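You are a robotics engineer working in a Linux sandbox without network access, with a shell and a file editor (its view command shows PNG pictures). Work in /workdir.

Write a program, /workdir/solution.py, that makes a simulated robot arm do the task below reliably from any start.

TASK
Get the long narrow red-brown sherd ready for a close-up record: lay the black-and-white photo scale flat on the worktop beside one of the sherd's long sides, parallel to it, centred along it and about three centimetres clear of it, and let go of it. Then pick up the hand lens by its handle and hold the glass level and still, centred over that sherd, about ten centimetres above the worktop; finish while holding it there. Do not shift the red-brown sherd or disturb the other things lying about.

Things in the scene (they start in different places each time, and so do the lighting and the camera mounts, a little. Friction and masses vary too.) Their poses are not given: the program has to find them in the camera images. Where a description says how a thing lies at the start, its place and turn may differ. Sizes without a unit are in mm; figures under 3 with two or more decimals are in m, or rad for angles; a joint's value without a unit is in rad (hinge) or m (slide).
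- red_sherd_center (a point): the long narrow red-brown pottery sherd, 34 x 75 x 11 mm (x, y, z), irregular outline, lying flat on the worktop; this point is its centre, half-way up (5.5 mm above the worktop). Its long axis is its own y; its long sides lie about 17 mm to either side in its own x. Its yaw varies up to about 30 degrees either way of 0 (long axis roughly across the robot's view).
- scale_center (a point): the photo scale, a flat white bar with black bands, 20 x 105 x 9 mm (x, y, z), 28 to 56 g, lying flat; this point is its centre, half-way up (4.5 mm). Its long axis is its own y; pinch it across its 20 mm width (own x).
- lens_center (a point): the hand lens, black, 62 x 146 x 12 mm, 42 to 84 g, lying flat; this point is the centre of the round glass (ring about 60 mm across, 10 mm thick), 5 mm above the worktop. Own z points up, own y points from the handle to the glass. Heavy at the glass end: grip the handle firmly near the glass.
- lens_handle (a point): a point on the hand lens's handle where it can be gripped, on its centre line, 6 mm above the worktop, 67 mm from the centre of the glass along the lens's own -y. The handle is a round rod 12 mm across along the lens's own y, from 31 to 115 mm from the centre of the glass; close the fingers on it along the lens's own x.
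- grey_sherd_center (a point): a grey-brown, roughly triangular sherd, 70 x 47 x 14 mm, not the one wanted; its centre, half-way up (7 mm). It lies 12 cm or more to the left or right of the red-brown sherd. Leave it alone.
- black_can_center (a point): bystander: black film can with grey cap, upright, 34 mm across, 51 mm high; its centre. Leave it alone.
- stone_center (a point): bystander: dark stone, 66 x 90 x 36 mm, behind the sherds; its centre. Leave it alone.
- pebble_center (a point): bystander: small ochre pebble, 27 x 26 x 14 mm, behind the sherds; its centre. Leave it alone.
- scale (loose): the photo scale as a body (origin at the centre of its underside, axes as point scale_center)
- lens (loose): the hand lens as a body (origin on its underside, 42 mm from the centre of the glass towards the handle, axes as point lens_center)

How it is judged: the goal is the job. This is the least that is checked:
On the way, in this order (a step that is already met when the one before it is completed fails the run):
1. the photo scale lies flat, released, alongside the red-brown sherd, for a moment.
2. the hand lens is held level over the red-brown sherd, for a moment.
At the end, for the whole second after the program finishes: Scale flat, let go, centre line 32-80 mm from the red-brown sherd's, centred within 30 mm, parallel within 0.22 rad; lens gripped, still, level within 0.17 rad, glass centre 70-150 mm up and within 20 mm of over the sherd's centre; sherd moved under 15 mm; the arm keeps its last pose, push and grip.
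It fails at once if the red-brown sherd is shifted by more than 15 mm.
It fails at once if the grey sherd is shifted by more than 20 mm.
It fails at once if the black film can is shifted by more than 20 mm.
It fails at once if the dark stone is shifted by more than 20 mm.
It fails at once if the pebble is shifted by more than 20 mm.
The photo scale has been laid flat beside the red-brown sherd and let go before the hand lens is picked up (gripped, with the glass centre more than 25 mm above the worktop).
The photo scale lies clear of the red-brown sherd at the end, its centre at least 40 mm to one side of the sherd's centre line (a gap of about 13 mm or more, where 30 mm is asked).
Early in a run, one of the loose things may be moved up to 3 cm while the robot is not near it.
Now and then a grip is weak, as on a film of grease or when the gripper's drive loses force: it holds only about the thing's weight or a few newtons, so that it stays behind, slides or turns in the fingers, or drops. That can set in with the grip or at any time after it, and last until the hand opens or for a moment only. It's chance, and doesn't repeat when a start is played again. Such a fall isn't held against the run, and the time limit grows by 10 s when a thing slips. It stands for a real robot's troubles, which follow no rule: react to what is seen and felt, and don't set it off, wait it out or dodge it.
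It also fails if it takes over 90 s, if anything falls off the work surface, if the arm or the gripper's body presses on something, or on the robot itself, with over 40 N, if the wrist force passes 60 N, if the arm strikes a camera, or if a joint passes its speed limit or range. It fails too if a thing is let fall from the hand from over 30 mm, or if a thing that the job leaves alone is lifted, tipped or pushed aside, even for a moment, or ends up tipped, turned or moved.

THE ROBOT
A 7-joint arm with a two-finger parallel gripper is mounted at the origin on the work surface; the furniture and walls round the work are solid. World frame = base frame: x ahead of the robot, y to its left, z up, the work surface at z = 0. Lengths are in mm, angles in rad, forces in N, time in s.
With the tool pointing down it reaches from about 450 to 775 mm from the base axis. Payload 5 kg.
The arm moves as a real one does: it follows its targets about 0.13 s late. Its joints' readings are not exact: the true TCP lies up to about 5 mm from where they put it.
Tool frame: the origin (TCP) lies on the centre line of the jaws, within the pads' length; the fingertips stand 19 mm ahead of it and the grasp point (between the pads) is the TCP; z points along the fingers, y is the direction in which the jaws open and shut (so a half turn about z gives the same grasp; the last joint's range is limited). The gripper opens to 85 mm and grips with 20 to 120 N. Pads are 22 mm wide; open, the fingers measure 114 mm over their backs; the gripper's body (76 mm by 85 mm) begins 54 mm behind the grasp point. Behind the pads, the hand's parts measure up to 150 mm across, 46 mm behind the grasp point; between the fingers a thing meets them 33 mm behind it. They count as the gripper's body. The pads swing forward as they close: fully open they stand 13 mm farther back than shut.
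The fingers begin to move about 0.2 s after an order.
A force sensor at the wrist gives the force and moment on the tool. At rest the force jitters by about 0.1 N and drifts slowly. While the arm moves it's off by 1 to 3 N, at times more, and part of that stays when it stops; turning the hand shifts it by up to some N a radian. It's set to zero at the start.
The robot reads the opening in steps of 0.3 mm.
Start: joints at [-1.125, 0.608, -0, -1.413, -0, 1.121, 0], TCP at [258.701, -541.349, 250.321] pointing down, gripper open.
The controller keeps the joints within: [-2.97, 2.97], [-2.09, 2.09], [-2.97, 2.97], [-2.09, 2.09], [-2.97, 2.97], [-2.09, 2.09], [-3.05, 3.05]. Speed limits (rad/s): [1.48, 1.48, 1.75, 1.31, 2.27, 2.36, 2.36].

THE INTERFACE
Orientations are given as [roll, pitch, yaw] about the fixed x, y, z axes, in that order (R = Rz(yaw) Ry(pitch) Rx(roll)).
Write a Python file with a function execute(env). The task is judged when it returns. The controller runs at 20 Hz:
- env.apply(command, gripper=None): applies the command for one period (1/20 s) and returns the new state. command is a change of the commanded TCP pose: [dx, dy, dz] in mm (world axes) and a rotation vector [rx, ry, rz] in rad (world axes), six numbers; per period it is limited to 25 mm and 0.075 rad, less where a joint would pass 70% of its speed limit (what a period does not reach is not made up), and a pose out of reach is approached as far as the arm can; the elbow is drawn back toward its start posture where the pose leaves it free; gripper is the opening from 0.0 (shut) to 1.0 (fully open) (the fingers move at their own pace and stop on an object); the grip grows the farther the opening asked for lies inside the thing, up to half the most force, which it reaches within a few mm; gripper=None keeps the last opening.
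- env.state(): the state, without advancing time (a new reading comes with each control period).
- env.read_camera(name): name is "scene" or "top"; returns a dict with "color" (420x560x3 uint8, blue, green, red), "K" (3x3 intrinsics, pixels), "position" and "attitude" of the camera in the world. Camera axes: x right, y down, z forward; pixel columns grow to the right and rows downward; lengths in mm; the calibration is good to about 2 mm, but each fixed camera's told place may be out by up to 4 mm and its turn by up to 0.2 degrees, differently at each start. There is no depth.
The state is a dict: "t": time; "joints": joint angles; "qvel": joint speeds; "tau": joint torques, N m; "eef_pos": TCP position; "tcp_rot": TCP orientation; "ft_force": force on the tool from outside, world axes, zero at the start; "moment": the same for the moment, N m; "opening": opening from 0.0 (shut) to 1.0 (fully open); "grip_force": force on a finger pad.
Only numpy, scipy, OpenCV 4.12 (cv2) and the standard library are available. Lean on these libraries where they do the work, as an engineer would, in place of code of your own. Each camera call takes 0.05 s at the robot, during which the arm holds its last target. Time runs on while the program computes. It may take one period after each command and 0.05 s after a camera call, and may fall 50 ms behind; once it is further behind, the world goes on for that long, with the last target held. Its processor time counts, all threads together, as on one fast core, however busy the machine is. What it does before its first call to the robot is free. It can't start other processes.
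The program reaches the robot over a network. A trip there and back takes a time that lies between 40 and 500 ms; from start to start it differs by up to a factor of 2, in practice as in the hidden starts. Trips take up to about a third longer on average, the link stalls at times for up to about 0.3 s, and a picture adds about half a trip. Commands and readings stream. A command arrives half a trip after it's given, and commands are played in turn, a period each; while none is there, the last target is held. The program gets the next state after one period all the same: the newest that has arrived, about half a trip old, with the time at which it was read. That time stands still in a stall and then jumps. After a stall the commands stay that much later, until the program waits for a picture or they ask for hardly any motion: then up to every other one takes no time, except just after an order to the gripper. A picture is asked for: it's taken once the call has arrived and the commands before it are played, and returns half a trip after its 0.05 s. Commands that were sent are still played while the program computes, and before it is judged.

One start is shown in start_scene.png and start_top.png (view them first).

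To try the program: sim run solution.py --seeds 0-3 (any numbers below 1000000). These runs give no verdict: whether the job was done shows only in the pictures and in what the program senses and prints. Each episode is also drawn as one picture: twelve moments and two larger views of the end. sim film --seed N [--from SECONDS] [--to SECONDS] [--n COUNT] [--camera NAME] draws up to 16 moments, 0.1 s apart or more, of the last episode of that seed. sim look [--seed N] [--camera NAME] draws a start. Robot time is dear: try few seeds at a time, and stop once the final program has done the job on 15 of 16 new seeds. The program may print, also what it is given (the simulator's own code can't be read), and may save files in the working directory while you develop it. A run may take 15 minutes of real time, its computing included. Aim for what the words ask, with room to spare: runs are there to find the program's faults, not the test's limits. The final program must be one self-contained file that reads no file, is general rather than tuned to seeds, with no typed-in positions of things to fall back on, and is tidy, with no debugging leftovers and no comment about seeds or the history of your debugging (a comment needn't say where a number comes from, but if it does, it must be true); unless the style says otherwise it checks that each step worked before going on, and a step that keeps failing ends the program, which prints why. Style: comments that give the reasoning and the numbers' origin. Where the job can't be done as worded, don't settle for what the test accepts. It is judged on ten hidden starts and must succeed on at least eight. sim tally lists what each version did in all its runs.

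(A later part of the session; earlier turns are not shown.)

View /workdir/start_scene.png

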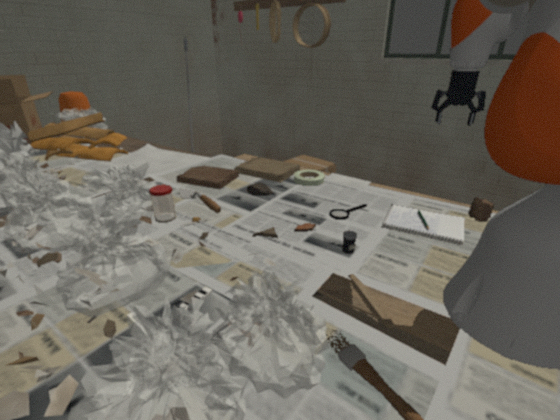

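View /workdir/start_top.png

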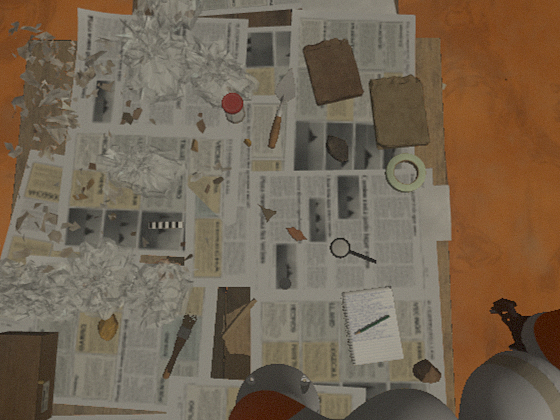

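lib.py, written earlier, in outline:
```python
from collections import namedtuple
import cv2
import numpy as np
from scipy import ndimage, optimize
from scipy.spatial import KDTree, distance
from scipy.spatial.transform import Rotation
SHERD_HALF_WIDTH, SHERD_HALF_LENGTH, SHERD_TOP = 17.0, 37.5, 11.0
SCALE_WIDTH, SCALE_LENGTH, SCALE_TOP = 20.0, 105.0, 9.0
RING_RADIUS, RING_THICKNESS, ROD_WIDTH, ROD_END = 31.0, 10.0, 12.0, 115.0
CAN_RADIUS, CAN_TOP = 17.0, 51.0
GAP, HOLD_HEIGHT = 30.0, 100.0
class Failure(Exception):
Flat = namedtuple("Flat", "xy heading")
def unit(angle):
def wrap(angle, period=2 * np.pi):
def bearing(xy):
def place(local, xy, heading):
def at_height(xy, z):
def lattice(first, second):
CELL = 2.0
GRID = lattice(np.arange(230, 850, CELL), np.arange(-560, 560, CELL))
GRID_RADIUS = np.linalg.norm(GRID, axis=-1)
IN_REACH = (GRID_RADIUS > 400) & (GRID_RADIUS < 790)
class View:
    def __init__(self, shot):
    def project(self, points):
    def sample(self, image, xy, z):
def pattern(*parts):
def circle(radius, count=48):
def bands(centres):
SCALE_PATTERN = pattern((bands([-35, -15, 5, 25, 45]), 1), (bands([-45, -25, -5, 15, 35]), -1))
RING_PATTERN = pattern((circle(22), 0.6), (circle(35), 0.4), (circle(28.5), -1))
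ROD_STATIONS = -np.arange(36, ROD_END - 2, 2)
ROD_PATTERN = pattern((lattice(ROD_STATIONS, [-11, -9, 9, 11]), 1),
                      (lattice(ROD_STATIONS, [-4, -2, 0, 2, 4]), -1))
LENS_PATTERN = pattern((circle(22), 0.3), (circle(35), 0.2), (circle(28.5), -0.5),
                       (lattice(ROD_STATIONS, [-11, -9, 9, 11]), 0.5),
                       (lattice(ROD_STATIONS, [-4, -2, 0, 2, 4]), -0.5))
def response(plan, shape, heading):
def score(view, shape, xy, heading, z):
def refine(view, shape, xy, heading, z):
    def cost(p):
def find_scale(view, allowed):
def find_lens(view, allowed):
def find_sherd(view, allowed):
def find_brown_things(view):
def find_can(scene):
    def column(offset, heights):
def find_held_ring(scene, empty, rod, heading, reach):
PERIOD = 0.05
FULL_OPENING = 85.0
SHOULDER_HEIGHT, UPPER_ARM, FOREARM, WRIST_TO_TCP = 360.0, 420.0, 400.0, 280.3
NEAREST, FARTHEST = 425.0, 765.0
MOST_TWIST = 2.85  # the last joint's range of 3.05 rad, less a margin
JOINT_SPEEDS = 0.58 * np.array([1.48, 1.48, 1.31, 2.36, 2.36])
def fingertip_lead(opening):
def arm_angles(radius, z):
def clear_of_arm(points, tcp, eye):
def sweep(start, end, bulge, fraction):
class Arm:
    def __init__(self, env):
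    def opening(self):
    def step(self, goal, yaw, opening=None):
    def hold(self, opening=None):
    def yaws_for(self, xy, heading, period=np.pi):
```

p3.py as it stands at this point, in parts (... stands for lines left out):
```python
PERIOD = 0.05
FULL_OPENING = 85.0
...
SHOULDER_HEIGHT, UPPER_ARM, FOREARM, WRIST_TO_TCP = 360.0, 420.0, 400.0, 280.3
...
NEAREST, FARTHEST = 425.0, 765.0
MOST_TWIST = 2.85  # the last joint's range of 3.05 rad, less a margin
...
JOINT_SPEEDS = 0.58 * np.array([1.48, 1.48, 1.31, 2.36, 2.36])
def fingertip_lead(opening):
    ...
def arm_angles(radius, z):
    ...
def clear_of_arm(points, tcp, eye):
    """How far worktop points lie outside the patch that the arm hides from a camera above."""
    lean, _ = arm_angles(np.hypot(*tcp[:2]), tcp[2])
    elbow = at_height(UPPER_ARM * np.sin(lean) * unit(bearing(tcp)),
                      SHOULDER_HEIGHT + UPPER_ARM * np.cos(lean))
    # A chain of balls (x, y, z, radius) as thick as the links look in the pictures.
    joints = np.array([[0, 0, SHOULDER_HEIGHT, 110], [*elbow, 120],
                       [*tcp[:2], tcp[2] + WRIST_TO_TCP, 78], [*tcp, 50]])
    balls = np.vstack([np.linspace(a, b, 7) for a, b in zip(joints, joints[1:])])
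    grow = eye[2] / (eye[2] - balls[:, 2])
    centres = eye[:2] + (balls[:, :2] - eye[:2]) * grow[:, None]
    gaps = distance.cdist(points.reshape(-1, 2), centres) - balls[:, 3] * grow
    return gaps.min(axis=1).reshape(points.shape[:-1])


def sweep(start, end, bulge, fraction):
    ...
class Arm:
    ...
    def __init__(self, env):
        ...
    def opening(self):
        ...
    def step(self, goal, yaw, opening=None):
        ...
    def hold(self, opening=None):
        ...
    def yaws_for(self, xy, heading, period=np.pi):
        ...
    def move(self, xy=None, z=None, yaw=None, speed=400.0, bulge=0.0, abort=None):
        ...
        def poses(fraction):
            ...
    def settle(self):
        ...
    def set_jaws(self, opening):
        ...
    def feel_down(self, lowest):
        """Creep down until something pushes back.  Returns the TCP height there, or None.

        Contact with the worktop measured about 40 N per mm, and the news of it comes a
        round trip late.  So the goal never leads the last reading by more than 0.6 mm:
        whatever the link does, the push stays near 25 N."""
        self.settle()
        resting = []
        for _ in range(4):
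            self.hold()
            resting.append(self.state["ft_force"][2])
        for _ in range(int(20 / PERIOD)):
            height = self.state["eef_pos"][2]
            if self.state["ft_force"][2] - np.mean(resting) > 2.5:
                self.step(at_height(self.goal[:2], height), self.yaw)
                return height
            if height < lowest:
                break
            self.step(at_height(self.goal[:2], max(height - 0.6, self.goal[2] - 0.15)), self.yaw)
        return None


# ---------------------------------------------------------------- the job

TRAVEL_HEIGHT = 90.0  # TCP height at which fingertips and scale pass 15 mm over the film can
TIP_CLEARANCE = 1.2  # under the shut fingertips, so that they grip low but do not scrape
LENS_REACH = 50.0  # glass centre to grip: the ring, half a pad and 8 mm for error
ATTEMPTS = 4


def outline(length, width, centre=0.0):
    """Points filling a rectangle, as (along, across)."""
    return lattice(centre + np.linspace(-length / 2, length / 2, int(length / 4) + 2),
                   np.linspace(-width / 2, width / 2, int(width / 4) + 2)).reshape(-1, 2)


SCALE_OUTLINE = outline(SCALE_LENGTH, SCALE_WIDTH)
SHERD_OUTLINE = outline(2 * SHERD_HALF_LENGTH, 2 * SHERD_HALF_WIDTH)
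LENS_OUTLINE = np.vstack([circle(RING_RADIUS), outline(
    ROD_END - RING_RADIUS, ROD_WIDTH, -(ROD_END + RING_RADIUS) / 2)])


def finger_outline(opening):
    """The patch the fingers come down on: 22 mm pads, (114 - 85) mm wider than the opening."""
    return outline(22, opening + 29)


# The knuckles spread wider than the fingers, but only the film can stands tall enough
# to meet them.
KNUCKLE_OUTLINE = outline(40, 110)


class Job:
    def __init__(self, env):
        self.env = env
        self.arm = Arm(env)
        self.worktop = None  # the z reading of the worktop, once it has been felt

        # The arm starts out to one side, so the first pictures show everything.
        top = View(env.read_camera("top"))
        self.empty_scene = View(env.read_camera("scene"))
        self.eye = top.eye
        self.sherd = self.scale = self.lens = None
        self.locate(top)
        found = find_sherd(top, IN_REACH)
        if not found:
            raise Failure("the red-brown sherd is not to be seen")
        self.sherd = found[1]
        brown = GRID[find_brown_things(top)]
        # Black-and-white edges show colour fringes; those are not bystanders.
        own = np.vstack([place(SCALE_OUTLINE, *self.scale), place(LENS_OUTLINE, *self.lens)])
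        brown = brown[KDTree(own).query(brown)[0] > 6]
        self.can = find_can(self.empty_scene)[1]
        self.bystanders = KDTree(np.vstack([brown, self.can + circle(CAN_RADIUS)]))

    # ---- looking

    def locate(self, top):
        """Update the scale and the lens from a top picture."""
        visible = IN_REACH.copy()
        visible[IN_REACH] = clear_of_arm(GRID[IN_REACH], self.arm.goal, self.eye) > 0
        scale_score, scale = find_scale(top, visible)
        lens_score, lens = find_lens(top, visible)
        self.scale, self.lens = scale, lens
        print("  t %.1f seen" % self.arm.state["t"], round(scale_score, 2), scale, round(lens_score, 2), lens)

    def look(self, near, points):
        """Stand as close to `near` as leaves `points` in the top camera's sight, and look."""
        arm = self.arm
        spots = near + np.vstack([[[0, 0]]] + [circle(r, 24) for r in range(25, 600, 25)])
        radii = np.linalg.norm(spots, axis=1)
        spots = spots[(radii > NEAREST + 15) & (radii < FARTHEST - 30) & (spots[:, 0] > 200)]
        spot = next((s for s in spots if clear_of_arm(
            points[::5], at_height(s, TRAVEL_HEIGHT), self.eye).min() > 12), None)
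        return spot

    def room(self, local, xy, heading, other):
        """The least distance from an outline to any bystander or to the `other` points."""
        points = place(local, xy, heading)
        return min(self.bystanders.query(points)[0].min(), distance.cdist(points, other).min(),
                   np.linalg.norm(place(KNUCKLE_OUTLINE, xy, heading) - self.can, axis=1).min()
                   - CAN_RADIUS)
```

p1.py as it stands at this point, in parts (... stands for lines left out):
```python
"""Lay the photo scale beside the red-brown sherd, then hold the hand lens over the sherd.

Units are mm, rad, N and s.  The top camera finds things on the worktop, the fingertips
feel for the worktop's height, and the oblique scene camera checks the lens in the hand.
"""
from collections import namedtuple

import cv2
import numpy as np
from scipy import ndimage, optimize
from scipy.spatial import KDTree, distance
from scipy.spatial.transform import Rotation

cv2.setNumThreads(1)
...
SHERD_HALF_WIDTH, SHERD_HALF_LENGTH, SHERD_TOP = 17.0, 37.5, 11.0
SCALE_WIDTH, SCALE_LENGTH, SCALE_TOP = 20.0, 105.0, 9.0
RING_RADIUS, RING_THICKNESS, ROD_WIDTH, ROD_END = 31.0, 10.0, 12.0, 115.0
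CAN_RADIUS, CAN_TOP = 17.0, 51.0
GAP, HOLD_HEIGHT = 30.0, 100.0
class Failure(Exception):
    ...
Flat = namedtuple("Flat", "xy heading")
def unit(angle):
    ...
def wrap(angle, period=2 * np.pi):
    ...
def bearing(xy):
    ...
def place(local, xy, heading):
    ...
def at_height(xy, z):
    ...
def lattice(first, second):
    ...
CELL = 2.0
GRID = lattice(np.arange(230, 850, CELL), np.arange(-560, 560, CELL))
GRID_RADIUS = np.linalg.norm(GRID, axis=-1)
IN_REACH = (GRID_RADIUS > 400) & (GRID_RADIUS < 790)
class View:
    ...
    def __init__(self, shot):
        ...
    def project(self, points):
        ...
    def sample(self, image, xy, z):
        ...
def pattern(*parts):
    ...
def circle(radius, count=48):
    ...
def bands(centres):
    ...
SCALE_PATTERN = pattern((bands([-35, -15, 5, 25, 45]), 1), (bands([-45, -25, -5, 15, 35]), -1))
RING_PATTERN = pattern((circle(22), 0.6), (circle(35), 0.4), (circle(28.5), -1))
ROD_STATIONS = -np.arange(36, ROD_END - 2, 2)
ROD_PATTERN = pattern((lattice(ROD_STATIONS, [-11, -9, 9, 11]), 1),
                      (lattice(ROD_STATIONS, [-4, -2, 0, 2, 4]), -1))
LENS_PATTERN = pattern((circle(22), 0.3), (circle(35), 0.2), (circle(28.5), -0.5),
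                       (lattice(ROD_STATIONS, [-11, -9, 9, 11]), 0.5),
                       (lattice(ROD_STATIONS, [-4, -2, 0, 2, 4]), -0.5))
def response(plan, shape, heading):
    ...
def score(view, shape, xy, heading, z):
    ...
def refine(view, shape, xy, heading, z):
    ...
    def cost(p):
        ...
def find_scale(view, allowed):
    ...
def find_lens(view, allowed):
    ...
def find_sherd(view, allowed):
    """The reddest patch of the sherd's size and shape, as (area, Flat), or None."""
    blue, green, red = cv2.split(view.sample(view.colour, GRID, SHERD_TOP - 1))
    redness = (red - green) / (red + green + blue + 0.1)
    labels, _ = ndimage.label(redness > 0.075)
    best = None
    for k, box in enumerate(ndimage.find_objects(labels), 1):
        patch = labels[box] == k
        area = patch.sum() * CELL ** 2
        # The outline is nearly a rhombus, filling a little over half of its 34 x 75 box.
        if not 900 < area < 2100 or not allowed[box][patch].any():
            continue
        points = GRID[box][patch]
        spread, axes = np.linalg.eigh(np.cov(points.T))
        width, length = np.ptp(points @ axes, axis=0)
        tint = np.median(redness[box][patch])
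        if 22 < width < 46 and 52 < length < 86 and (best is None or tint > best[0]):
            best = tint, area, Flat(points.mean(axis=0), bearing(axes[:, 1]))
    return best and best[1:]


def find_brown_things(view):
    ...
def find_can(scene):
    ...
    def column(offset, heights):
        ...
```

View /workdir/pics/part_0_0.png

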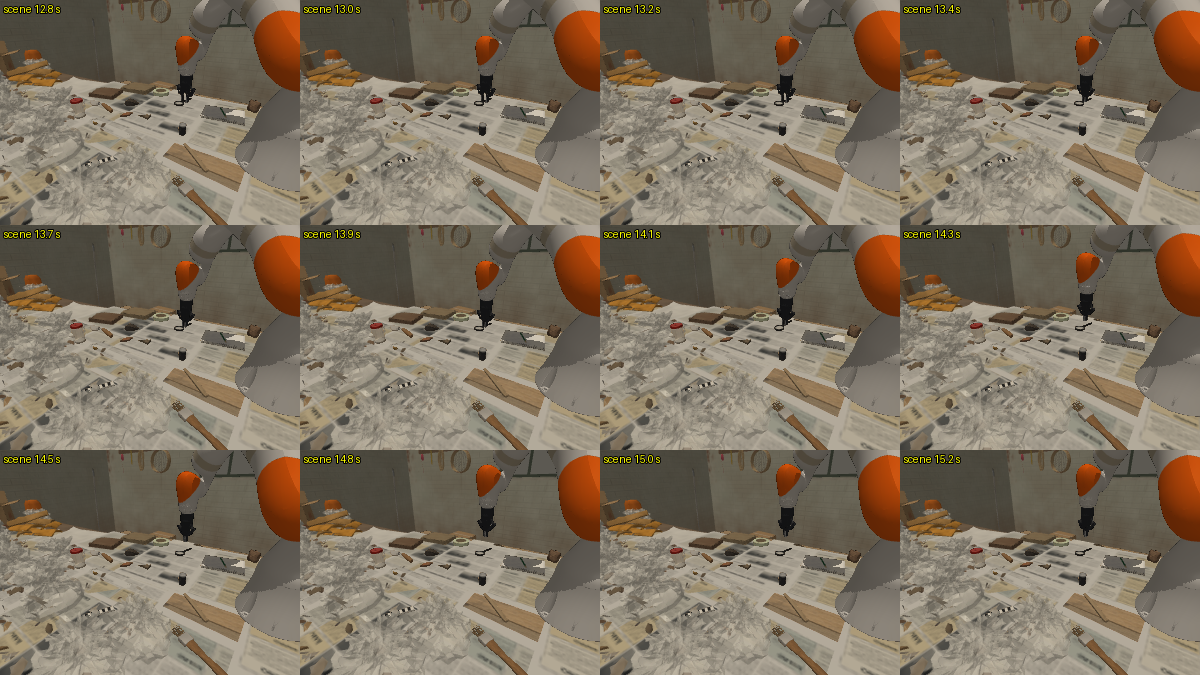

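```bash
cd /workdir; cat > p2.py <<'E'


# The lens in the hand: glass centre, droop of the glass end, and roll about the handle.
Held = namedtuple("Held", "centre droop roll")


def find_held_lens(scene, backdrop, grip, heading, reach):
    """Fit a drawing of the lens to a side-on scene picture.  Returns Held, or None.

    `grip` is the point of the rod between the pads, `reach` the expected way from there to
    the glass centre, and `backdrop` a view of the scene from before the hand came."""
    ahead, side, up = np.array([[*unit(heading), 0], [*unit(heading + np.pi / 2), 0], [0, 0, 1]])
    corners = scene.project(grip + lattice([-85, reach + 55], [-reach - 45, 45]) @ [ahead, up])
    low = np.floor(corners.min(axis=(0, 1))).astype(int)
    size = np.ceil(corners.max(axis=(0, 1))).astype(int) - low
    seen, behind = (cv2.getRectSubPix(view.grey, tuple(size), tuple(low + (size - 1) / 2))
                    for view in (scene, backdrop))
    fine = 4  # drawn this much finer than the picture, then averaged down

    def hull(points):
        pixels = (scene.project(points) - low + 0.5) * fine - 0.5
        return cv2.convexHull(np.rint(pixels * 16).astype(np.int32))

    def paint(*shapes):
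        canvas = np.zeros(size[::-1] * fine, np.uint8)
        for points in shapes:
            cv2.fillConvexPoly(canvas, hull(points), 255, shift=4)
        return canvas

    def soften(canvas):
        # The scene camera blurs by a little under a pixel.
        small = cv2.resize(canvas, tuple(size), interpolation=cv2.INTER_AREA)
        return cv2.GaussianBlur(small.astype(np.float32) / 255, (5, 5), 0.8)

    # The hand is as black as the lens, so its pixels are left out of the fit.
    hand = np.array([[a * along, b * across, z] for a in (-1, 1) for b in (-1, 1)
                     for along, across, z in ((17, 22, -8), (24, 70, 50), (45, 70, 120))])
    hand = grip + hand @ [ahead, side, up]
    usable = soften(paint(hand[hand[:, 2] < grip[2] + 60], hand[hand[:, 2] > grip[2]])) < 0.1
    rim = circle(1.0, 20)

    def fit(p):
        # Angles are scaled by 50 mm to be comparable with the shifts.
        slide, rise, droop, roll = p[0], p[1], p[2] / 50, p[3] / 50
        x, y, z = Rotation.from_euler("xyz", [roll, droop, heading]).as_matrix().T
        centre = grip + rise * up + (reach + slide) * x
        faces = [centre + h * z + rim @ [x, y] * RING_RADIUS * k
                 for k in (1.0, 0.84) for h in (-4, 4)]
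        rod = np.vstack([centre - d * x + rim @ [y, z] * (ROD_WIDTH / 2 - 1)
                         for d in (RING_RADIUS, ROD_END)])
        whole = soften(paint(np.vstack(faces[:2]), rod))[usable]
        glass = soften(paint(faces[2]) & paint(faces[3]))[usable]
        # The tones of backdrop, frame and glass depend on the light and are solved for.
        parts = np.array([behind[usable] * (1 - whole), whole - glass, glass])
        tones = np.linalg.solve(parts @ parts.T + 1e-3 * np.eye(3), parts @ seen[usable])
        misfit = np.sum((tones @ parts - seen[usable]) ** 2)
        return misfit, Held(centre, droop, roll)

    starts = [(slide, rise, droop, 0.0) for slide in (-8, 0, 8, 18) for rise in (-5, 0, 5)
              for droop in np.arange(0, 70, 6)]
    start = min(starts, key=lambda p: fit(p)[0])
    best = optimize.minimize(lambda p: fit(p)[0], start, method="Nelder-Mead", options={
        "initial_simplex": start + np.vstack([np.zeros(4), 3 * np.eye(4)]),
        "xatol": 0.2, "maxfev": 200})
    misfit, held = fit(best.x)
    unexplained = misfit / np.sum((seen - behind)[usable] ** 2)
    print("   held fit", best.x.round(1), round(unexplained, 2))
    return held if unexplained < 0.7 else None
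E
cat p1.py p2.py p3.py > lib.py; cat > t3.py <<'E'
from lib import *
import pickle,glob,time
for f in sorted(glob.glob('data/h*.pkl')):
    r=pickle.load(open(f,'rb')); b=View(r['start'])
    for s in r['shots'][1:]:
        t=time.process_time(); h=find_held_lens(View(s['s']),b,s['rod'],s['h'],50.); print(f,s['tag'],h,round(time.process_time()-t,2))
E
python3 t3.py
```

```text
   held fit [ 0.6  2.2 -1.   1.4] 0.64
data/h605.pkl turn Held(centre=array([ 454.38666586, -299.67151718,  109.22376222]), droop=np.float64(-0.020107480576633485), roll=np.float64(0.027591581882336794)) 0.06
   held fit [-0.6  1.3 -1.1  1.7] 0.12
data/h605.pkl hold Held(centre=array([ 606.50051705, -103.07300011,  108.44188701]), droop=np.float64(-0.022530514248231298), roll=np.float64(0.03302253797325002)) 0.06
   held fit [-2.4 -1.1  0.6 -0.3] 0.27
data/h629.pkl turn Held(centre=array([511.65578257, 190.30384895, 104.30211417]), droop=np.float64(0.01169093650729406), roll=np.float64(-0.005778452136952217)) 0.09
   held fit [-1.7 -3.4 -0.4  1.1] 0.06
data/h629.pkl hold Held(centre=array([630.62027408, -74.39236187, 102.91445753]), droop=np.float64(-0.007184828681335953), roll=np.float64(0.021587301851230003)) 0.07
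   held fit [ 44.5 -24.3  15.   13.9] 0.66
data/h680.pkl turn Held(centre=array([ 423.14595953, -392.18254596,   53.75967935]), droop=np.float64(0.2996327688868623), roll=np.float64(0.27795889572913707)) 0.08
   held fit [ -8.1  10.9  57.3 -10.6] 1.07
data/h680.pkl hold None 0.08
```

```bash
cd /workdir; python3 - <<'E'
s=open('p2.py').read()
a=s.index("        misfit = np.sum((tones"); b=s.index("    starts = [")
s=s[:a]+'''        return tones @ parts - seen[usable], whole, tones, Held(centre, droop, roll)

    def misfit(p):
        return np.sum(fit(p)[0] ** 2)

'''+s[b:]
a=s.index("    start = min(starts")
s=s[:a]+'''    start = min(starts, key=misfit)
    best = optimize.minimize(misfit, start, method="Nelder-Mead", options={
        "initial_simplex": start + np.vstack([np.zeros(4), 3 * np.eye(4)]),
        "xatol": 0.2, "maxfev": 200}).x
    errors, cover, (_, frame, glass), held = fit(best)
    # Believe it only if it is a light glass in a dark frame, about where the pads are, and
    # explains most of what differs from the backdrop there.
    unexplained = (cover @ errors ** 2) / (cover @ (seen - behind)[usable] ** 2 + 1e-6)
    print("   held fit", best.round(1), np.round([unexplained, frame, glass], 2))  #DBG
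    return held if unexplained < 0.5 and glass > frame + 0.15 and abs(best[1]) < 15 else None
'''
open('p2.py','w').write(s)

s=open('p3.py').read()
s=s.replace("more than 0.6 mm:\n        whatever the link does, the push stays near 25 N.","more than 0.8 mm:\n        whatever the link does, the push stays under about 35 N.").replace("max(height - 0.6, self.goal[2] - 0.15)","max(height - 0.8, self.goal[2] - 0.2)")
s=s.replace("[*elbow, 120]","[*elbow, 130]").replace("WRIST_TO_TCP, 78]","WRIST_TO_TCP, 82]")
s=s[:s.index("# ---------------------------------------------------------------- the job")]
s+='''# ---------------------------------------------------------------- the job

TRAVEL_HEIGHT = 90.0  # TCP height at which fingertips and scale clear the film can by 15 mm
TIP_CLEARANCE = 0.8  # under the shut fingertips, so that they grip low but do not scrape
LENS_REACH = 50.0  # glass centre to grip: the ring, half a pad and 8 mm for error
RELEASE_OPENING = SCALE_WIDTH + 8  # small, as one finger stands between scale and sherd
FIRM_GRIP = 20.0  # a sound grip reads nearly 60 N
ATTEMPTS = 4


class Mishap(Exception):
    """One try at a step went wrong in a way that a fresh look and a new grip may mend."""


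def outline(length, width, centre=0.0):
    """Points filling a rectangle, as (along, across)."""
    return lattice(centre + np.linspace(-length / 2, length / 2, int(length / 4) + 2),
                   np.linspace(-width / 2, width / 2, int(width / 4) + 2)).reshape(-1, 2)


def finger_outline(opening, centre=0.0):
    """The patch the fingers come down on: 22 mm pads, (114 - 85) mm wider than the opening."""
    return outline(22, opening + 29, centre)


def gap_between(points, others):
    return distance.cdist(points, others).min()


SCALE_OUTLINE = outline(SCALE_LENGTH, SCALE_WIDTH)
SHERD_OUTLINE = outline(2 * SHERD_HALF_LENGTH, 2 * SHERD_HALF_WIDTH)
LENS_OUTLINE = np.vstack([circle(RING_RADIUS), outline(
    ROD_END - RING_RADIUS, ROD_WIDTH, -(ROD_END + RING_RADIUS) / 2)])
# The knuckles spread wider than the fingers; only the film can is tall enough to meet them.
KNUCKLE_OUTLINE = outline(40, 110)


class Job:
    def __init__(self, env):
        self.env = env
        self.arm = Arm(env)
        self.worktop = None  # the z reading of the worktop, once it has been felt
        self.berth = None  # where the scale is meant to lie
        self.aim = np.zeros(2)  # the arm's place for a point, less the top camera's
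        self.scale = self.lens = None

        # The arm starts out to one side, so the first pictures show everything.
        self.parking = self.arm.goal
        top = View(env.read_camera("top"))
        self.backdrop = View(env.read_camera("scene"))
        self.eye = top.eye
        self.locate(top, parked=True)
        found = find_sherd(top, IN_REACH)
        for name, thing in (("red-brown sherd", found), ("scale", self.scale), ("lens", self.lens)):
            if not thing:
                raise Failure(f"the {name} is not to be seen")
        area, self.sherd = found
        self.sherd_points = place(SHERD_OUTLINE, *self.sherd)

        # Lens and sherd seen by the same camera share its calibration error, so the scene
        # camera's place for the sherd is kept too, unless something hides part of it.
        found = find_sherd(self.backdrop, np.linalg.norm(GRID - self.sherd.xy, axis=-1) < 10)
        whole = found and 0.85 < found[0] / area < 1.4
        self.sherd_in_scene = found[1].xy if whole else None

        brown = GRID[find_brown_things(top)]
        # Leave out the sherd itself, and the colour fringes of black-and-white edges.
        own = np.vstack([self.sherd_points, self.scale_points, self.lens_points])
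        brown = brown[KDTree(own).query(brown)[0] > 7]
        self.can = find_can(self.backdrop)[1]
        self.bystanders = KDTree(np.vstack([brown, self.can + circle(CAN_RADIUS)]))
        print("sherd", self.sherd.xy.round(1), round(self.sherd.heading, 2), whole and (self.sherd_in_scene - self.sherd.xy).round(1), "can", self.can)  #DBG

    @property
    def scale_points(self):
        return place(SCALE_OUTLINE, *self.scale)

    @property
    def lens_points(self):
        return place(LENS_OUTLINE, *self.lens)

    def run(self):
        """Look, then do whichever step the picture calls for, until the lens is held."""
        tries = {self.lay_scale: 0, self.present_lens: 0}
        self.look("scale")
        while True:
            step = self.present_lens if self.scale_is_laid() else self.lay_scale
            tries[step] += 1
            if tries[step] > ATTEMPTS:
                raise Failure(f"{step.__name__} did not succeed in {ATTEMPTS} tries")
            try:
                step()
            except Mishap as mishap:
                print(f"{step.__name__}: {mishap}")
                self.arm.move(z=max(TRAVEL_HEIGHT, self.arm.goal[2]))
                # A thing that slips may tumble, so look at more of the worktop round it.
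                if step == self.lay_scale:
                    self.look("scale", margin=50)
                else:
                    self.look("lens", "scale", margin=50)
                continue
            if step == self.present_lens:
                return
            self.look("lens", "scale")
            self.learn_aim()

    # ---- looking

    def locate(self, top, parked):
        """Update the scale and the lens from a top picture.  Returns the names of those seen."""
        allowed = IN_REACH.copy()
        allowed[IN_REACH] = clear_of_arm(GRID[IN_REACH], self.arm.goal, self.eye) > 0
        seen = set()
        for name, find, shape in (("lens", find_lens, LENS_OUTLINE),
                                  ("scale", find_scale, SCALE_OUTLINE)):
            match, found = find(top, allowed)
            points = place(shape, *found)
            # In plain view both score 1.1 to 1.8 and clutter up to 0.6.  Partly covered they
            # score less, which is believed where expected or when nothing else is hidden.
            expected = parked or np.linalg.norm(found.xy - getattr(self, name).xy) < 50
            print("  t %.1f" % self.arm.state["t"], name, round(match, 2), found.xy.round(1), round(found.heading, 2))  #DBG
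            if (match > (0.45 if expected else 0.75)
                    and clear_of_arm(points, self.arm.goal, self.eye).min() > 0):
                setattr(self, name, found)
                seen.add(name)
                # The lens's ring and rod can pass for a few bands of the scale.
                allowed &= np.linalg.norm(GRID - found.xy, axis=-1) > RING_RADIUS
        return seen

    def look(self, *names, margin=12):
        """Find the named things afresh, standing as near the first as the top camera allows.

        Looking from close by, just before the grip, also catches a thing that was moved."""
        arm = self.arm
        first = getattr(self, names[0])
        points = np.vstack([getattr(self, name + "_points")[::4] for name in names])
        spots = first.xy + np.vstack([circle(r, 24) for r in range(0, 600, 25)])
        radii = np.linalg.norm(spots, axis=1)
        spots = spots[(radii > NEAREST + 15) & (radii < FARTHEST - 30) & (spots[:, 0] > 200)]
        for spot in at_height(spots, TRAVEL_HEIGHT):
            if clear_of_arm(points, spot, self.eye).min() > margin:
                arm.move(spot[:2], spot[2], arm.yaws_for(spot, first.heading)[0])
                arm.settle()
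                if self.locate(View(self.env.read_camera("top")), parked=False) >= set(names):
                    return
                break
        arm.move(self.parking[:2], self.parking[2])
        arm.settle()
        missing = set(names) - self.locate(View(self.env.read_camera("top")), parked=True)
        if missing:
            raise Failure(f"the {missing.pop()} is not to be seen any more")

    # ---- handling

    def room(self, shape, pose, others):
        """The least distance from an outline, and the hand over it, to what it must not touch."""
        points = place(shape, *pose)
        return min(self.bystanders.query(points)[0].min(), gap_between(points, others),
                   gap_between(place(KNUCKLE_OUTLINE, *pose), [self.can]) - CAN_RADIUS)

    def choose_grip(self, thing, width, stations, others):
        """Where along a thing to grip and how wide to open: (station, opening, cramped).

        The first station is the best one.  The jaws would like 18 mm on each side of the
        thing, more than the camera's and the arm's errors together."""
        options = []
        for station in stations:
            pose = Flat(place([station, 0], *thing), thing.heading)
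            if not NEAREST < np.hypot(*pose.xy) < FARTHEST:
                continue
            for slack in (18, 14, 11, 8):
                room = self.room(finger_outline(width + 2 * slack), pose, others)
                worth = min(room, 8) + 0.4 * slack - 0.2 * abs(station - stations[0])
                options.append((worth, station, width + 2 * slack, slack < 14 or room < 4))
        if not options:
            raise Failure(f"a thing at {thing.xy.round()} is out of reach")
        return max(options)[1:]

    def pick(self, xy, yaw, width, opening, cramped):
        """Feel for the worktop with open jaws round a thing, then pinch it as low as possible."""
        arm = self.arm
        print("  pick", xy.round(), opening, cramped, "t %.1f" % arm.state["t"])  #DBG
        arm.hold(opening)
        arm.move(xy, TRAVEL_HEIGHT, yaw)
        arm.set_jaws(opening)
        # Until the worktop has been felt, its height is as uncertain as the TCP's (5 mm).
        highest = 5.5 if self.worktop is None else self.worktop + 2
        # Where a finger might land on something, creep from above the thing's top.
        start = highest + (SCALE_TOP + 1 if cramped or self.worktop is None else 0.5)
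        lead = fingertip_lead(opening)
        arm.move(z=start + lead, speed=150)
        touch = arm.feel_down(lead - 7)
        if touch is None:
            raise Failure("the fingertips do not find the worktop")
        if touch - lead > highest + 1:
            raise Mishap("a fingertip came down on something")
        self.worktop = touch - lead
        arm.move(z=self.worktop + fingertip_lead(width) + TIP_CLEARANCE)
        arm.set_jaws(0)
        print("  gripped", round(self.worktop, 2), round(arm.opening, 1), round(arm.state["grip_force"]), "t %.1f" % arm.state["t"])  #DBG
        if self.lost(width) or arm.opening > width + 4 or arm.state["grip_force"] < FIRM_GRIP:
            felt = f"{arm.opening:.0f} mm at {arm.state['grip_force']:.0f} N"
            arm.set_jaws(opening)
            raise Mishap(f"no sound grip ({felt})")

    def lost(self, width):
        """Whether the jaws have shut past a thing.  Under load they read 3 mm under its width."""
        return self.arm.opening < width - 8

    def carry(self, name, width, xy=None, z=None, yaw=None, speed=250.0):
        """Move a gripped thing, passing wide of the others in case it slips."""
        arm = self.arm
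        bulge = 0.0 if xy is None else self.choose_route(xy)
        arm.move(xy, z, yaw, speed, bulge, abort=lambda: self.lost(width))
        if self.lost(width):
            self.dropped(name)

    def dropped(self, name):
        """Note where to look for a thing that has left the hand, and give up this try."""
        where = np.array(self.arm.state["eef_pos"][:2])
        setattr(self, name, getattr(self, name)._replace(xy=where))
        raise Mishap(f"the {name} slipped out of the fingers")

    def choose_route(self, end):
        """How far to bow a swing outward to keep a 60 mm half-length off the other things."""
        def cost(bulge):
            path = sweep(self.arm.goal[:2], end, bulge, np.linspace(0, 1, 30))
            radii = np.linalg.norm(path, axis=1)
            if bulge and (radii.min() < NEAREST or radii.max() > FARTHEST - 30):
                return np.inf
            flat = np.minimum(self.bystanders.query(path)[0],
                              np.linalg.norm(path - self.sherd.xy, axis=1) - SHERD_HALF_WIDTH)
            # A drooping lens reaches 81 mm from the grip and hangs lower than the can's top.
            tall = np.linalg.norm(path - self.can, axis=1) - CAN_RADIUS
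            return (np.maximum(60 - flat, 0).mean() + 3 * np.maximum(90 - tall, 0).mean()
                    + 0.03 * abs(bulge))

        longest = np.linalg.norm(end - self.arm.goal[:2]) / 2
        return min((b for b in range(-120, 121, 20) if abs(b) <= longest), key=cost)

    # ---- the scale

    def choose_berth(self):
        """The side of the sherd with more room.  Gap and centring give way only if both
        sides leave less than 12 mm, which is what the aim may be out by."""
        shape = np.vstack([SCALE_OUTLINE, finger_outline(RELEASE_OPENING)])
        # The fingers will need room round the lens's handle afterwards.
        lens = np.vstack([self.lens_points, place(finger_outline(40, -LENS_REACH), *self.lens)])
        options = []
        for side, gap, along in product((1, -1), GAP + np.array([0, -4, 4]), (0, -5, 5, -10, 10)):
            across = side * (SHERD_HALF_WIDTH + gap + SCALE_WIDTH / 2)
            pose = Flat(place([along, across], *self.sherd), self.sherd.heading)
            if NEAREST < np.hypot(*pose.xy) < FARTHEST:
                room = self.room(shape, pose, lens)
                options.append((min(room, 12) + 0.05 * min(room, 50)
                                - 0.6 * abs(gap - GAP) - 0.4 * abs(along), room, pose))
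        _, room, pose = max(options, key=lambda option: option[0], default=(0, 0, None))
        print("  berth", pose.xy.round(), round(room), ((pose.xy - self.sherd.xy) @ np.array([unit(pose.heading), unit(pose.heading + np.pi / 2)]).T).round())  #DBG
        if room < 2:
            raise Failure("there is no room for the scale on either side of the sherd")
        return pose

    def scale_error(self):
        """How the scale lies off its berth: (along, across, turn)."""
        offset, heading = self.scale.xy - self.berth.xy, self.berth.heading
        return (offset @ unit(heading), offset @ unit(heading + np.pi / 2),
                wrap(self.scale.heading - heading, np.pi))

    def scale_is_laid(self):
        """Whether the scale lies as asked: within a centimetre or so and about 5 degrees."""
        if self.berth is None:
            return False
        along, across, turn = self.scale_error()
        print("  scale error", np.round([along, across, turn], 2))  #DBG
        return abs(along) < 12 and abs(across) < 8 and abs(turn) < 0.09

    def learn_aim(self):
        """The jaws centre the scale, so its sideways error is that between arm and camera."""
        _, across, _ = self.scale_error()
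        if abs(across) < 15:  # calibration cannot account for more
            self.aim = self.aim - across * unit(self.berth.heading + np.pi / 2)

    def lay_scale(self):
        arm = self.arm
        self.berth = self.choose_berth()
        station, opening, cramped = self.choose_grip(
            self.scale, SCALE_WIDTH, (0, -10, 10, -20, 20, -30, 30),
            np.vstack([self.sherd_points, self.lens_points]))
        grip = place([station, 0], *self.scale) + self.aim
        self.pick(grip, arm.yaws_for(grip, self.scale.heading)[0], SCALE_WIDTH, opening, cramped)
        low = arm.goal[2]

        # Either end may point either way, so take the smaller turn.
        yaw = arm.yaws_for(self.berth.xy, self.berth.heading)[0]
        heading = self.scale.heading + yaw - arm.yaw
        self.carry("scale", SCALE_WIDTH, z=TRAVEL_HEIGHT, speed=150)
        self.carry("scale", SCALE_WIDTH, self.berth.xy + station * unit(heading) + self.aim, yaw=yaw)
        # It may have slid down the pads by nearly its thickness, so creep that last way.
        self.carry("scale", SCALE_WIDTH, z=low + SCALE_TOP - 1, speed=120)
        touch = arm.feel_down(low - 4)
        print("  set down at", touch and round(touch - low, 2), round(arm.opening, 1), round(arm.state["grip_force"]), "t %.1f" % arm.state["t"])  #DBG
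        if touch is None:
            raise Failure("the scale does not meet the worktop")
        arm.set_jaws(RELEASE_OPENING)
        if arm.opening < SCALE_WIDTH + 4:
            raise Failure("the jaws do not open to let go of the scale")
        arm.move(z=TRAVEL_HEIGHT, speed=150)
        self.scale = self.berth

    # ---- the lens

    def side_on(self, xy):
        """A heading square to the scene camera's line of sight, in which droop shows best."""
        return bearing(xy - self.backdrop.eye[:2]) + np.pi / 2

    def choose_turns(self, grip, reach):
        """Tool yaws for the pick, the first check and the hold, with the least turning."""
        arm = self.arm
        options = []
        for pick_yaw, flip, skew in product(arm.yaws_for(grip, self.lens.heading), (0, np.pi),
                                            (0, -0.3, 0.3, -0.6, 0.6)):
            heading = self.side_on(self.sherd.xy) + flip + skew
            hand = self.sherd.xy - reach * unit(heading)
            # Leave some reach for the centring that follows.
            if not NEAREST + 10 < np.hypot(*hand) < FARTHEST - 10:
                continue
            # Should the lens fall, it had better not land on the scale.
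            over_scale = gap_between(place(LENS_OUTLINE, self.sherd.xy, heading),
                                     self.scale_points) < 10
            for yaw in arm.yaws_for(hand, heading - self.lens.heading + pick_yaw, 2 * np.pi):
                wanted = yaw + wrap(self.side_on(grip) - heading, np.pi)
                check_yaw = np.clip(wanted, bearing(grip) - MOST_TWIST, bearing(grip) + MOST_TWIST)
                cost = (0.5 * abs(pick_yaw - arm.yaw) + abs(check_yaw - pick_yaw)
                        + 6 * abs(skew) + 6 * abs(check_yaw - wanted) + 2 * over_scale)
                options.append((cost, pick_yaw, check_yaw, yaw))
        if not options:
            raise Failure("the arm cannot hold the lens over the sherd")
        return min(options)[1:]

    def present_lens(self):
        arm = self.arm
        station, opening, cramped = self.choose_grip(
            self.lens, ROD_WIDTH, -LENS_REACH - np.array([0, 8, 16, 24]),
            np.vstack([self.sherd_points, self.scale_points]))
        reach = -station
        grip = place([station, 0], *self.lens) + self.aim
        pick_yaw, check_yaw, hold_yaw = self.choose_turns(grip, reach)
        self.pick(grip, pick_yaw, ROD_WIDTH, opening, cramped)
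        low = arm.goal[2]
        heading_offset = self.lens.heading - pick_yaw

        def inspect():
            """The lens as it sits in the hand, or None if the picture does not show it."""
            arm.settle()
            scene = View(self.env.read_camera("scene"))
            arm.hold()
            if self.lost(ROD_WIDTH):
                self.dropped("lens")
            rod = at_height(arm.goal[:2], arm.goal[2] - low + ROD_WIDTH / 2)
            held = find_held_lens(scene, self.backdrop, rod, arm.yaw + heading_offset, reach)
            # Level to about 5 degrees; roll is the less well seen of the two.
            if held and (abs(held.droop) > 0.09 or abs(held.roll) > 0.13):
                give_back(held.droop, f"the lens has turned in the fingers ({held.droop:.2f} rad)")
            if arm.state["grip_force"] < FIRM_GRIP:
                give_back(held.droop if held else 0.0, "the grip on the lens has gone weak")
            return held

        def give_back(droop, why):
            """Lay the lens down where it was picked up, ready for a new grip."""
            self.carry("lens", ROD_WIDTH, grip, yaw=pick_yaw)
            # A drooping glass meets the worktop first.  Backing away while coming down lets
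            # it trail and swing level, where a straight push could jam it.
            hang = max(np.sin(droop), 0) * (reach + RING_RADIUS)
            back = 1.2 * (1 - np.cos(droop)) * (reach + RING_RADIUS) * unit(self.lens.heading)
            self.carry("lens", ROD_WIDTH, grip + back, min(low + hang + 15, arm.goal[2]), pick_yaw)
            # The rod cannot have slid more than 5 mm down the pads without falling out.
            arm.move(grip, low + 5, pick_yaw, speed=40)
            arm.settle()
            arm.set_jaws(opening)
            raise Mishap(why)

        # Check the grip before the lens comes over the sherd, which it could fall on.
        self.carry("lens", ROD_WIDTH, z=low + HOLD_HEIGHT - RING_THICKNESS / 2, speed=150)
        self.carry("lens", ROD_WIDTH, yaw=check_yaw)
        inspect()

        hand = self.sherd.xy - reach * unit(hold_yaw + heading_offset) + self.aim
        for _ in range(ATTEMPTS):
            self.carry("lens", ROD_WIDTH, hand, yaw=hold_yaw)
            held = inspect() or inspect()
            if not held:
                give_back(0.8, "the lens cannot be made out in the hand")
            error = self.centring_error(held.centre)
            print("  centring", error.round(1), "t %.1f" % arm.state["t"])  #DBG
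            if np.linalg.norm(error) < 3:
                return
            hand = hand - error
        give_back(held.droop, "the lens does not stay centred")

    def centring_error(self, glass):
        """How far the glass is from over the sherd, given its centre as the scene camera fits it.

        Across its line of sight that camera is the better judge.  Along it, the camera
        sees little, so there its word is averaged with that of the top camera and the arm."""
        across = unit(self.side_on(self.sherd.xy))
        depth = unit(self.side_on(self.sherd.xy) - np.pi / 2)
        by_arm = glass[:2] - self.aim - self.sherd.xy
        if self.sherd_in_scene is None:
            return (glass[:2] - self.sherd.xy) @ across * across + by_arm @ depth * depth
        # The fit moves the glass up or down to match the picture.  Its height is known from
        # the arm, so follow the line of sight to that height instead.
        eye = self.backdrop.eye
        glass = eye + (glass - eye) * (HOLD_HEIGHT - eye[2]) / (glass[2] - eye[2])
        by_scene = glass[:2] - self.sherd_in_scene
        print("    by arm", round(by_arm @ across, 1), round(by_arm @ depth, 1), "by scene", round(by_scene @ across, 1), round(by_scene @ depth, 1))  #DBG
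        return by_scene @ across * across + (0.35 * by_scene + 0.65 * by_arm) @ depth * depth


def execute(env):
    try:
        Job(env).run()
        print("Done: the scale lies beside the sherd and the lens is held over it.")
    except Failure as failure:
        print(f"Stopped: {failure}.")
'''
open('p3.py','w').write(s)
s=open('p1.py').read()
s=s.replace("from collections import namedtuple\n","from collections import namedtuple\nfrom itertools import product\n")
s=s.replace("view.sample(view.colour, GRID, SHERD_TOP - 1)","view.sample(view.colour, GRID, 0.75 * SHERD_TOP)").replace('''as (area, Flat), or None."""
''','''as (area, Flat), or None."""
    # Seen from the side the patch takes in some of the edge, which lowers its mean height.
''')
open('p1.py','w').write(s)
E
cat > mk.sh <<'E'
cat p1.py p2.py p3.py > dev.py; cp dev.py lib.py; grep -v '#DBG' dev.py > solution.py
E
sh mk.sh; python3 t3.py; sim run dev.py --seeds 4-7
```

```text
   held fit [ 0.6  2.2 -1.   1.4] [0.05 0.17 0.9 ]
data/h605.pkl turn Held(centre=array([ 454.38666586, -299.67151718,  109.22376222]), droop=np.float64(-0.020107480576633485), roll=np.float64(0.027591581882336794)) 0.06
   held fit [-0.6  1.3 -1.1  1.7] [0.04 0.2  1.1 ]
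data/h605.pkl hold Held(centre=array([ 606.50051705, -103.07300011,  108.44188701]), droop=np.float64(-0.022530514248231298), roll=np.float64(0.03302253797325002)) 0.06
   held fit [-2.4 -1.1  0.6 -0.3] [0.06 0.24 1.07]
data/h629.pkl turn Held(centre=array([511.65578257, 190.30384895, 104.30211417]), droop=np.float64(0.01169093650729406), roll=np.float64(-0.005778452136952217)) 0.08
   held fit [-1.7 -3.4 -0.4  1.1] [0.03 0.2  1.09]
data/h629.pkl hold Held(centre=array([630.62027408, -74.39236187, 102.91445753]), droop=np.float64(-0.007184828681335953), roll=np.float64(0.021587301851230003)) 0.06
   held fit [ 44.5 -24.3  15.   13.9] [0.33 0.52 0.54]
data/h680.pkl turn None 0.07
   held fit [ -8.1  10.9  57.3 -10.6] [22.2   0.65  0.  ]
data/h680.pkl hold None 0.07
seed 4: ran (51.33 s, 0.76 s of it while the program computed)
  peaks (forces smoothed over 0.04 s; joint_speed as a share of its limit): {'wrist_N': 25.47, 'joint_speed': 0.52}
  printed:
      t 0.0 lens 1.46 [514.7 282.6] 0.02
      t 0.0 scale 1.52 [ 566.1 -194.4] 2.81
    sherd [543.5 191.7] 1.62 [4.  0.6] can [378. -12.]
      t 3.2 lens 1.45 [514.5 282.7] 0.02
      t 3.2 scale 1.53 [ 566.  -194.4] 2.81
      berth [487. 184.] 12 [-5. 57.]
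      pick [ 566. -194.] 56.0 False t 3.2
      gripped 3.24 17.7 59 t 15.9
      set down at -0.06 17.7 59 t 26.0
      t 29.5 lens 1.61 [514.6 282.9] 0.01
      t 29.5 scale 1.55 [481.4 188.6] 4.78
      scale error [5.05 5.21 0.02]
      pick [470. 282.] 48.0 True t 29.5
      gripped 2.92 9.2 58 t 43.3
       held fit [ 0.9  2.4 -0.4  0.2] [0.06 0.32 1.02]
       held fit [ 1.5  1.3 -0.6 -0.2] [0.03 0.32 1.07]
        by arm -1.5 -0.0 by scene -0.9 6.1
      centring [ 0.9 -2.1] t 49.7
    Done: the scale lies beside the sherd and the lens is held over it.
seed 5: ran (39.88 s, 0.79 s of it while the program computed)
  peaks (forces smoothed over 0.04 s; joint_speed as a share of its limit): {'wrist_N': 20.78, 'joint_speed': 0.48}
  printed:
      t 0.0 lens 1.67 [ 439.3 -313.1] 3.21
      t 0.0 scale 1.48 [587.1 285.7] 0.15
    sherd [525.9 -84.2] 1.12 [5.9 0.5] can [406.   8.]
      t 4.7 lens 1.67 [ 439.3 -313.1] 3.21
      t 4.7 scale 1.55 [606.  272.1] 0.17
      berth [ 577. -109.] 110 [  0. -57.]
      pick [596. 270.] 56.0 False t 4.7
      gripped 3.56 17.7 59 t 15.5
      set down at -0.02 17.7 59 t 24.0
      t 27.0 lens 1.76 [ 439.4 -313.3] 3.21
      t 27.0 scale 1.53 [ 573.1 -108.6] 1.15
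      scale error [-1.56  3.88  0.03]
      pick [ 493. -312.] 48.0 False t 27.0
      gripped 2.98 9.2 59 t 32.9
       held fit [-2.6  1.6 -0.4  3. ] [0.07 0.14 0.8 ]
       held fit [-3.7  2.  -0.3  2.1] [0.03 0.2  1.06]
        by arm 3.6 -1.1 by scene 0.4 7.6
      centring [ 1.4 -1.4] t 38.4
    Done: the scale lies beside the sherd and the lens is held over it.
seed 6: ran (43.88 s, 0.77 s of it while the program computed)
  peaks (forces smoothed over 0.04 s; joint_speed as a share of its limit): {'wrist_N': 27.83, 'joint_speed': 0.5}
  printed:
      t 0.0 lens 0.84 [544.4 326.7] 3.53
      t 0.0 scale 1.12 [ 494.6 -180.5] 1.41
    sherd [469.3   8.8] 1.48 [3.  2.3] can [362.  -4.]
      t 3.1 lens 0.83 [544.3 326.7] 3.53
      t 3.1 scale 1.14 [ 494.6 -180.4] 1.42
      berth [526.   3.] 45 [  0. -57.]
      pick [ 495. -180.] 56.0 False t 3.1
      gripped 2.9 17.7 59 t 16.0
      set down at 0.26 17.7 60 t 24.8
      t 28.8 lens 0.84 [544.4 326.9] 3.53
      t 28.8 scale 1.12 [525.1   3. ] 1.48
      scale error [-0.55  0.87 -0.  ]
      pick [592. 346.] 48.0 False t 28.8
      gripped 3.74 9.2 58 t 34.9
       held fit [ 0.1  4.   1.  -0. ] [0.04 0.23 1.02]
       held fit [-1.2  4.   0.7  1.2] [0.03 0.31 0.99]
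        by arm 1.2 -0.0 by scene -1.8 9.6
      centring [ 0.1 -3.8] t 40.9
       held fit [-0.9  4.3  0.9  1. ] [0.03 0.3  1.  ]
        by arm 2.7 -3.4 by scene -0.3 6.5
      centring [-0.2 -0.2] t 42.2
    Done: the scale lies beside the sherd and the lens is held over it.
seed 7: ran (39.33 s, 0.75 s of it while the program computed)
  peaks (forces smoothed over 0.04 s; joint_speed as a share of its limit): {'wrist_N': 22.07, 'joint_speed': 0.53}
  printed:
      t 0.0 lens 1.48 [ 549.1 -263.1] 3.81
      t 0.0 scale 1.61 [448.2 369.8] 4.62
    sherd [454.2 -54.3] 1.26 None can [418.  28.]
      t 4.8 lens 1.34 [ 572.  -254.9] 3.81
      t 4.8 scale 1.3 [448.2 370.1] 4.62
      berth [508. -72.] 61 [  0. -57.]
      pick [448. 370.] 56.0 True t 4.8
      gripped 3.09 17.7 59 t 15.9
      set down at -0.09 17.7 60 t 24.2
      t 27.0 lens 1.39 [ 572.1 -254.9] 3.81
      t 27.0 scale 1.62 [508.6 -70.7] 4.42
      scale error [1.02 0.22 0.01]
      pick [ 612. -224.] 48.0 False t 27.0
      gripped 3.43 9.2 59 t 32.4
       held fit [ 3.2 -4.1 -0.2  0.4] [0.07 0.25 1.  ]
       held fit [ 3.2 -2.4  0.5  0. ] [0.06 0.3  1.09]
      centring [-2.  -2.2] t 36.8
       held fit [ 2.6 -2.5  0.3 -0.1] [0.05 0.3  1.1 ]
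      centring [0.4 0.4] t 37.9
    Done: the scale lies beside the sherd and the lens is held over it.
seed 4 drawn, picture: /workdir/pics/film_21_4.png
seed 5 drawn, picture: /workdir/pics/film_21_5.png
seed 6 drawn, picture: /workdir/pics/film_21_6.png
seed 7 drawn, picture: /workdir/pics/film_21_7.png
4 run
```

View /workdir/pics/film_21_4.png

View /workdir/pics/film_21_6.png

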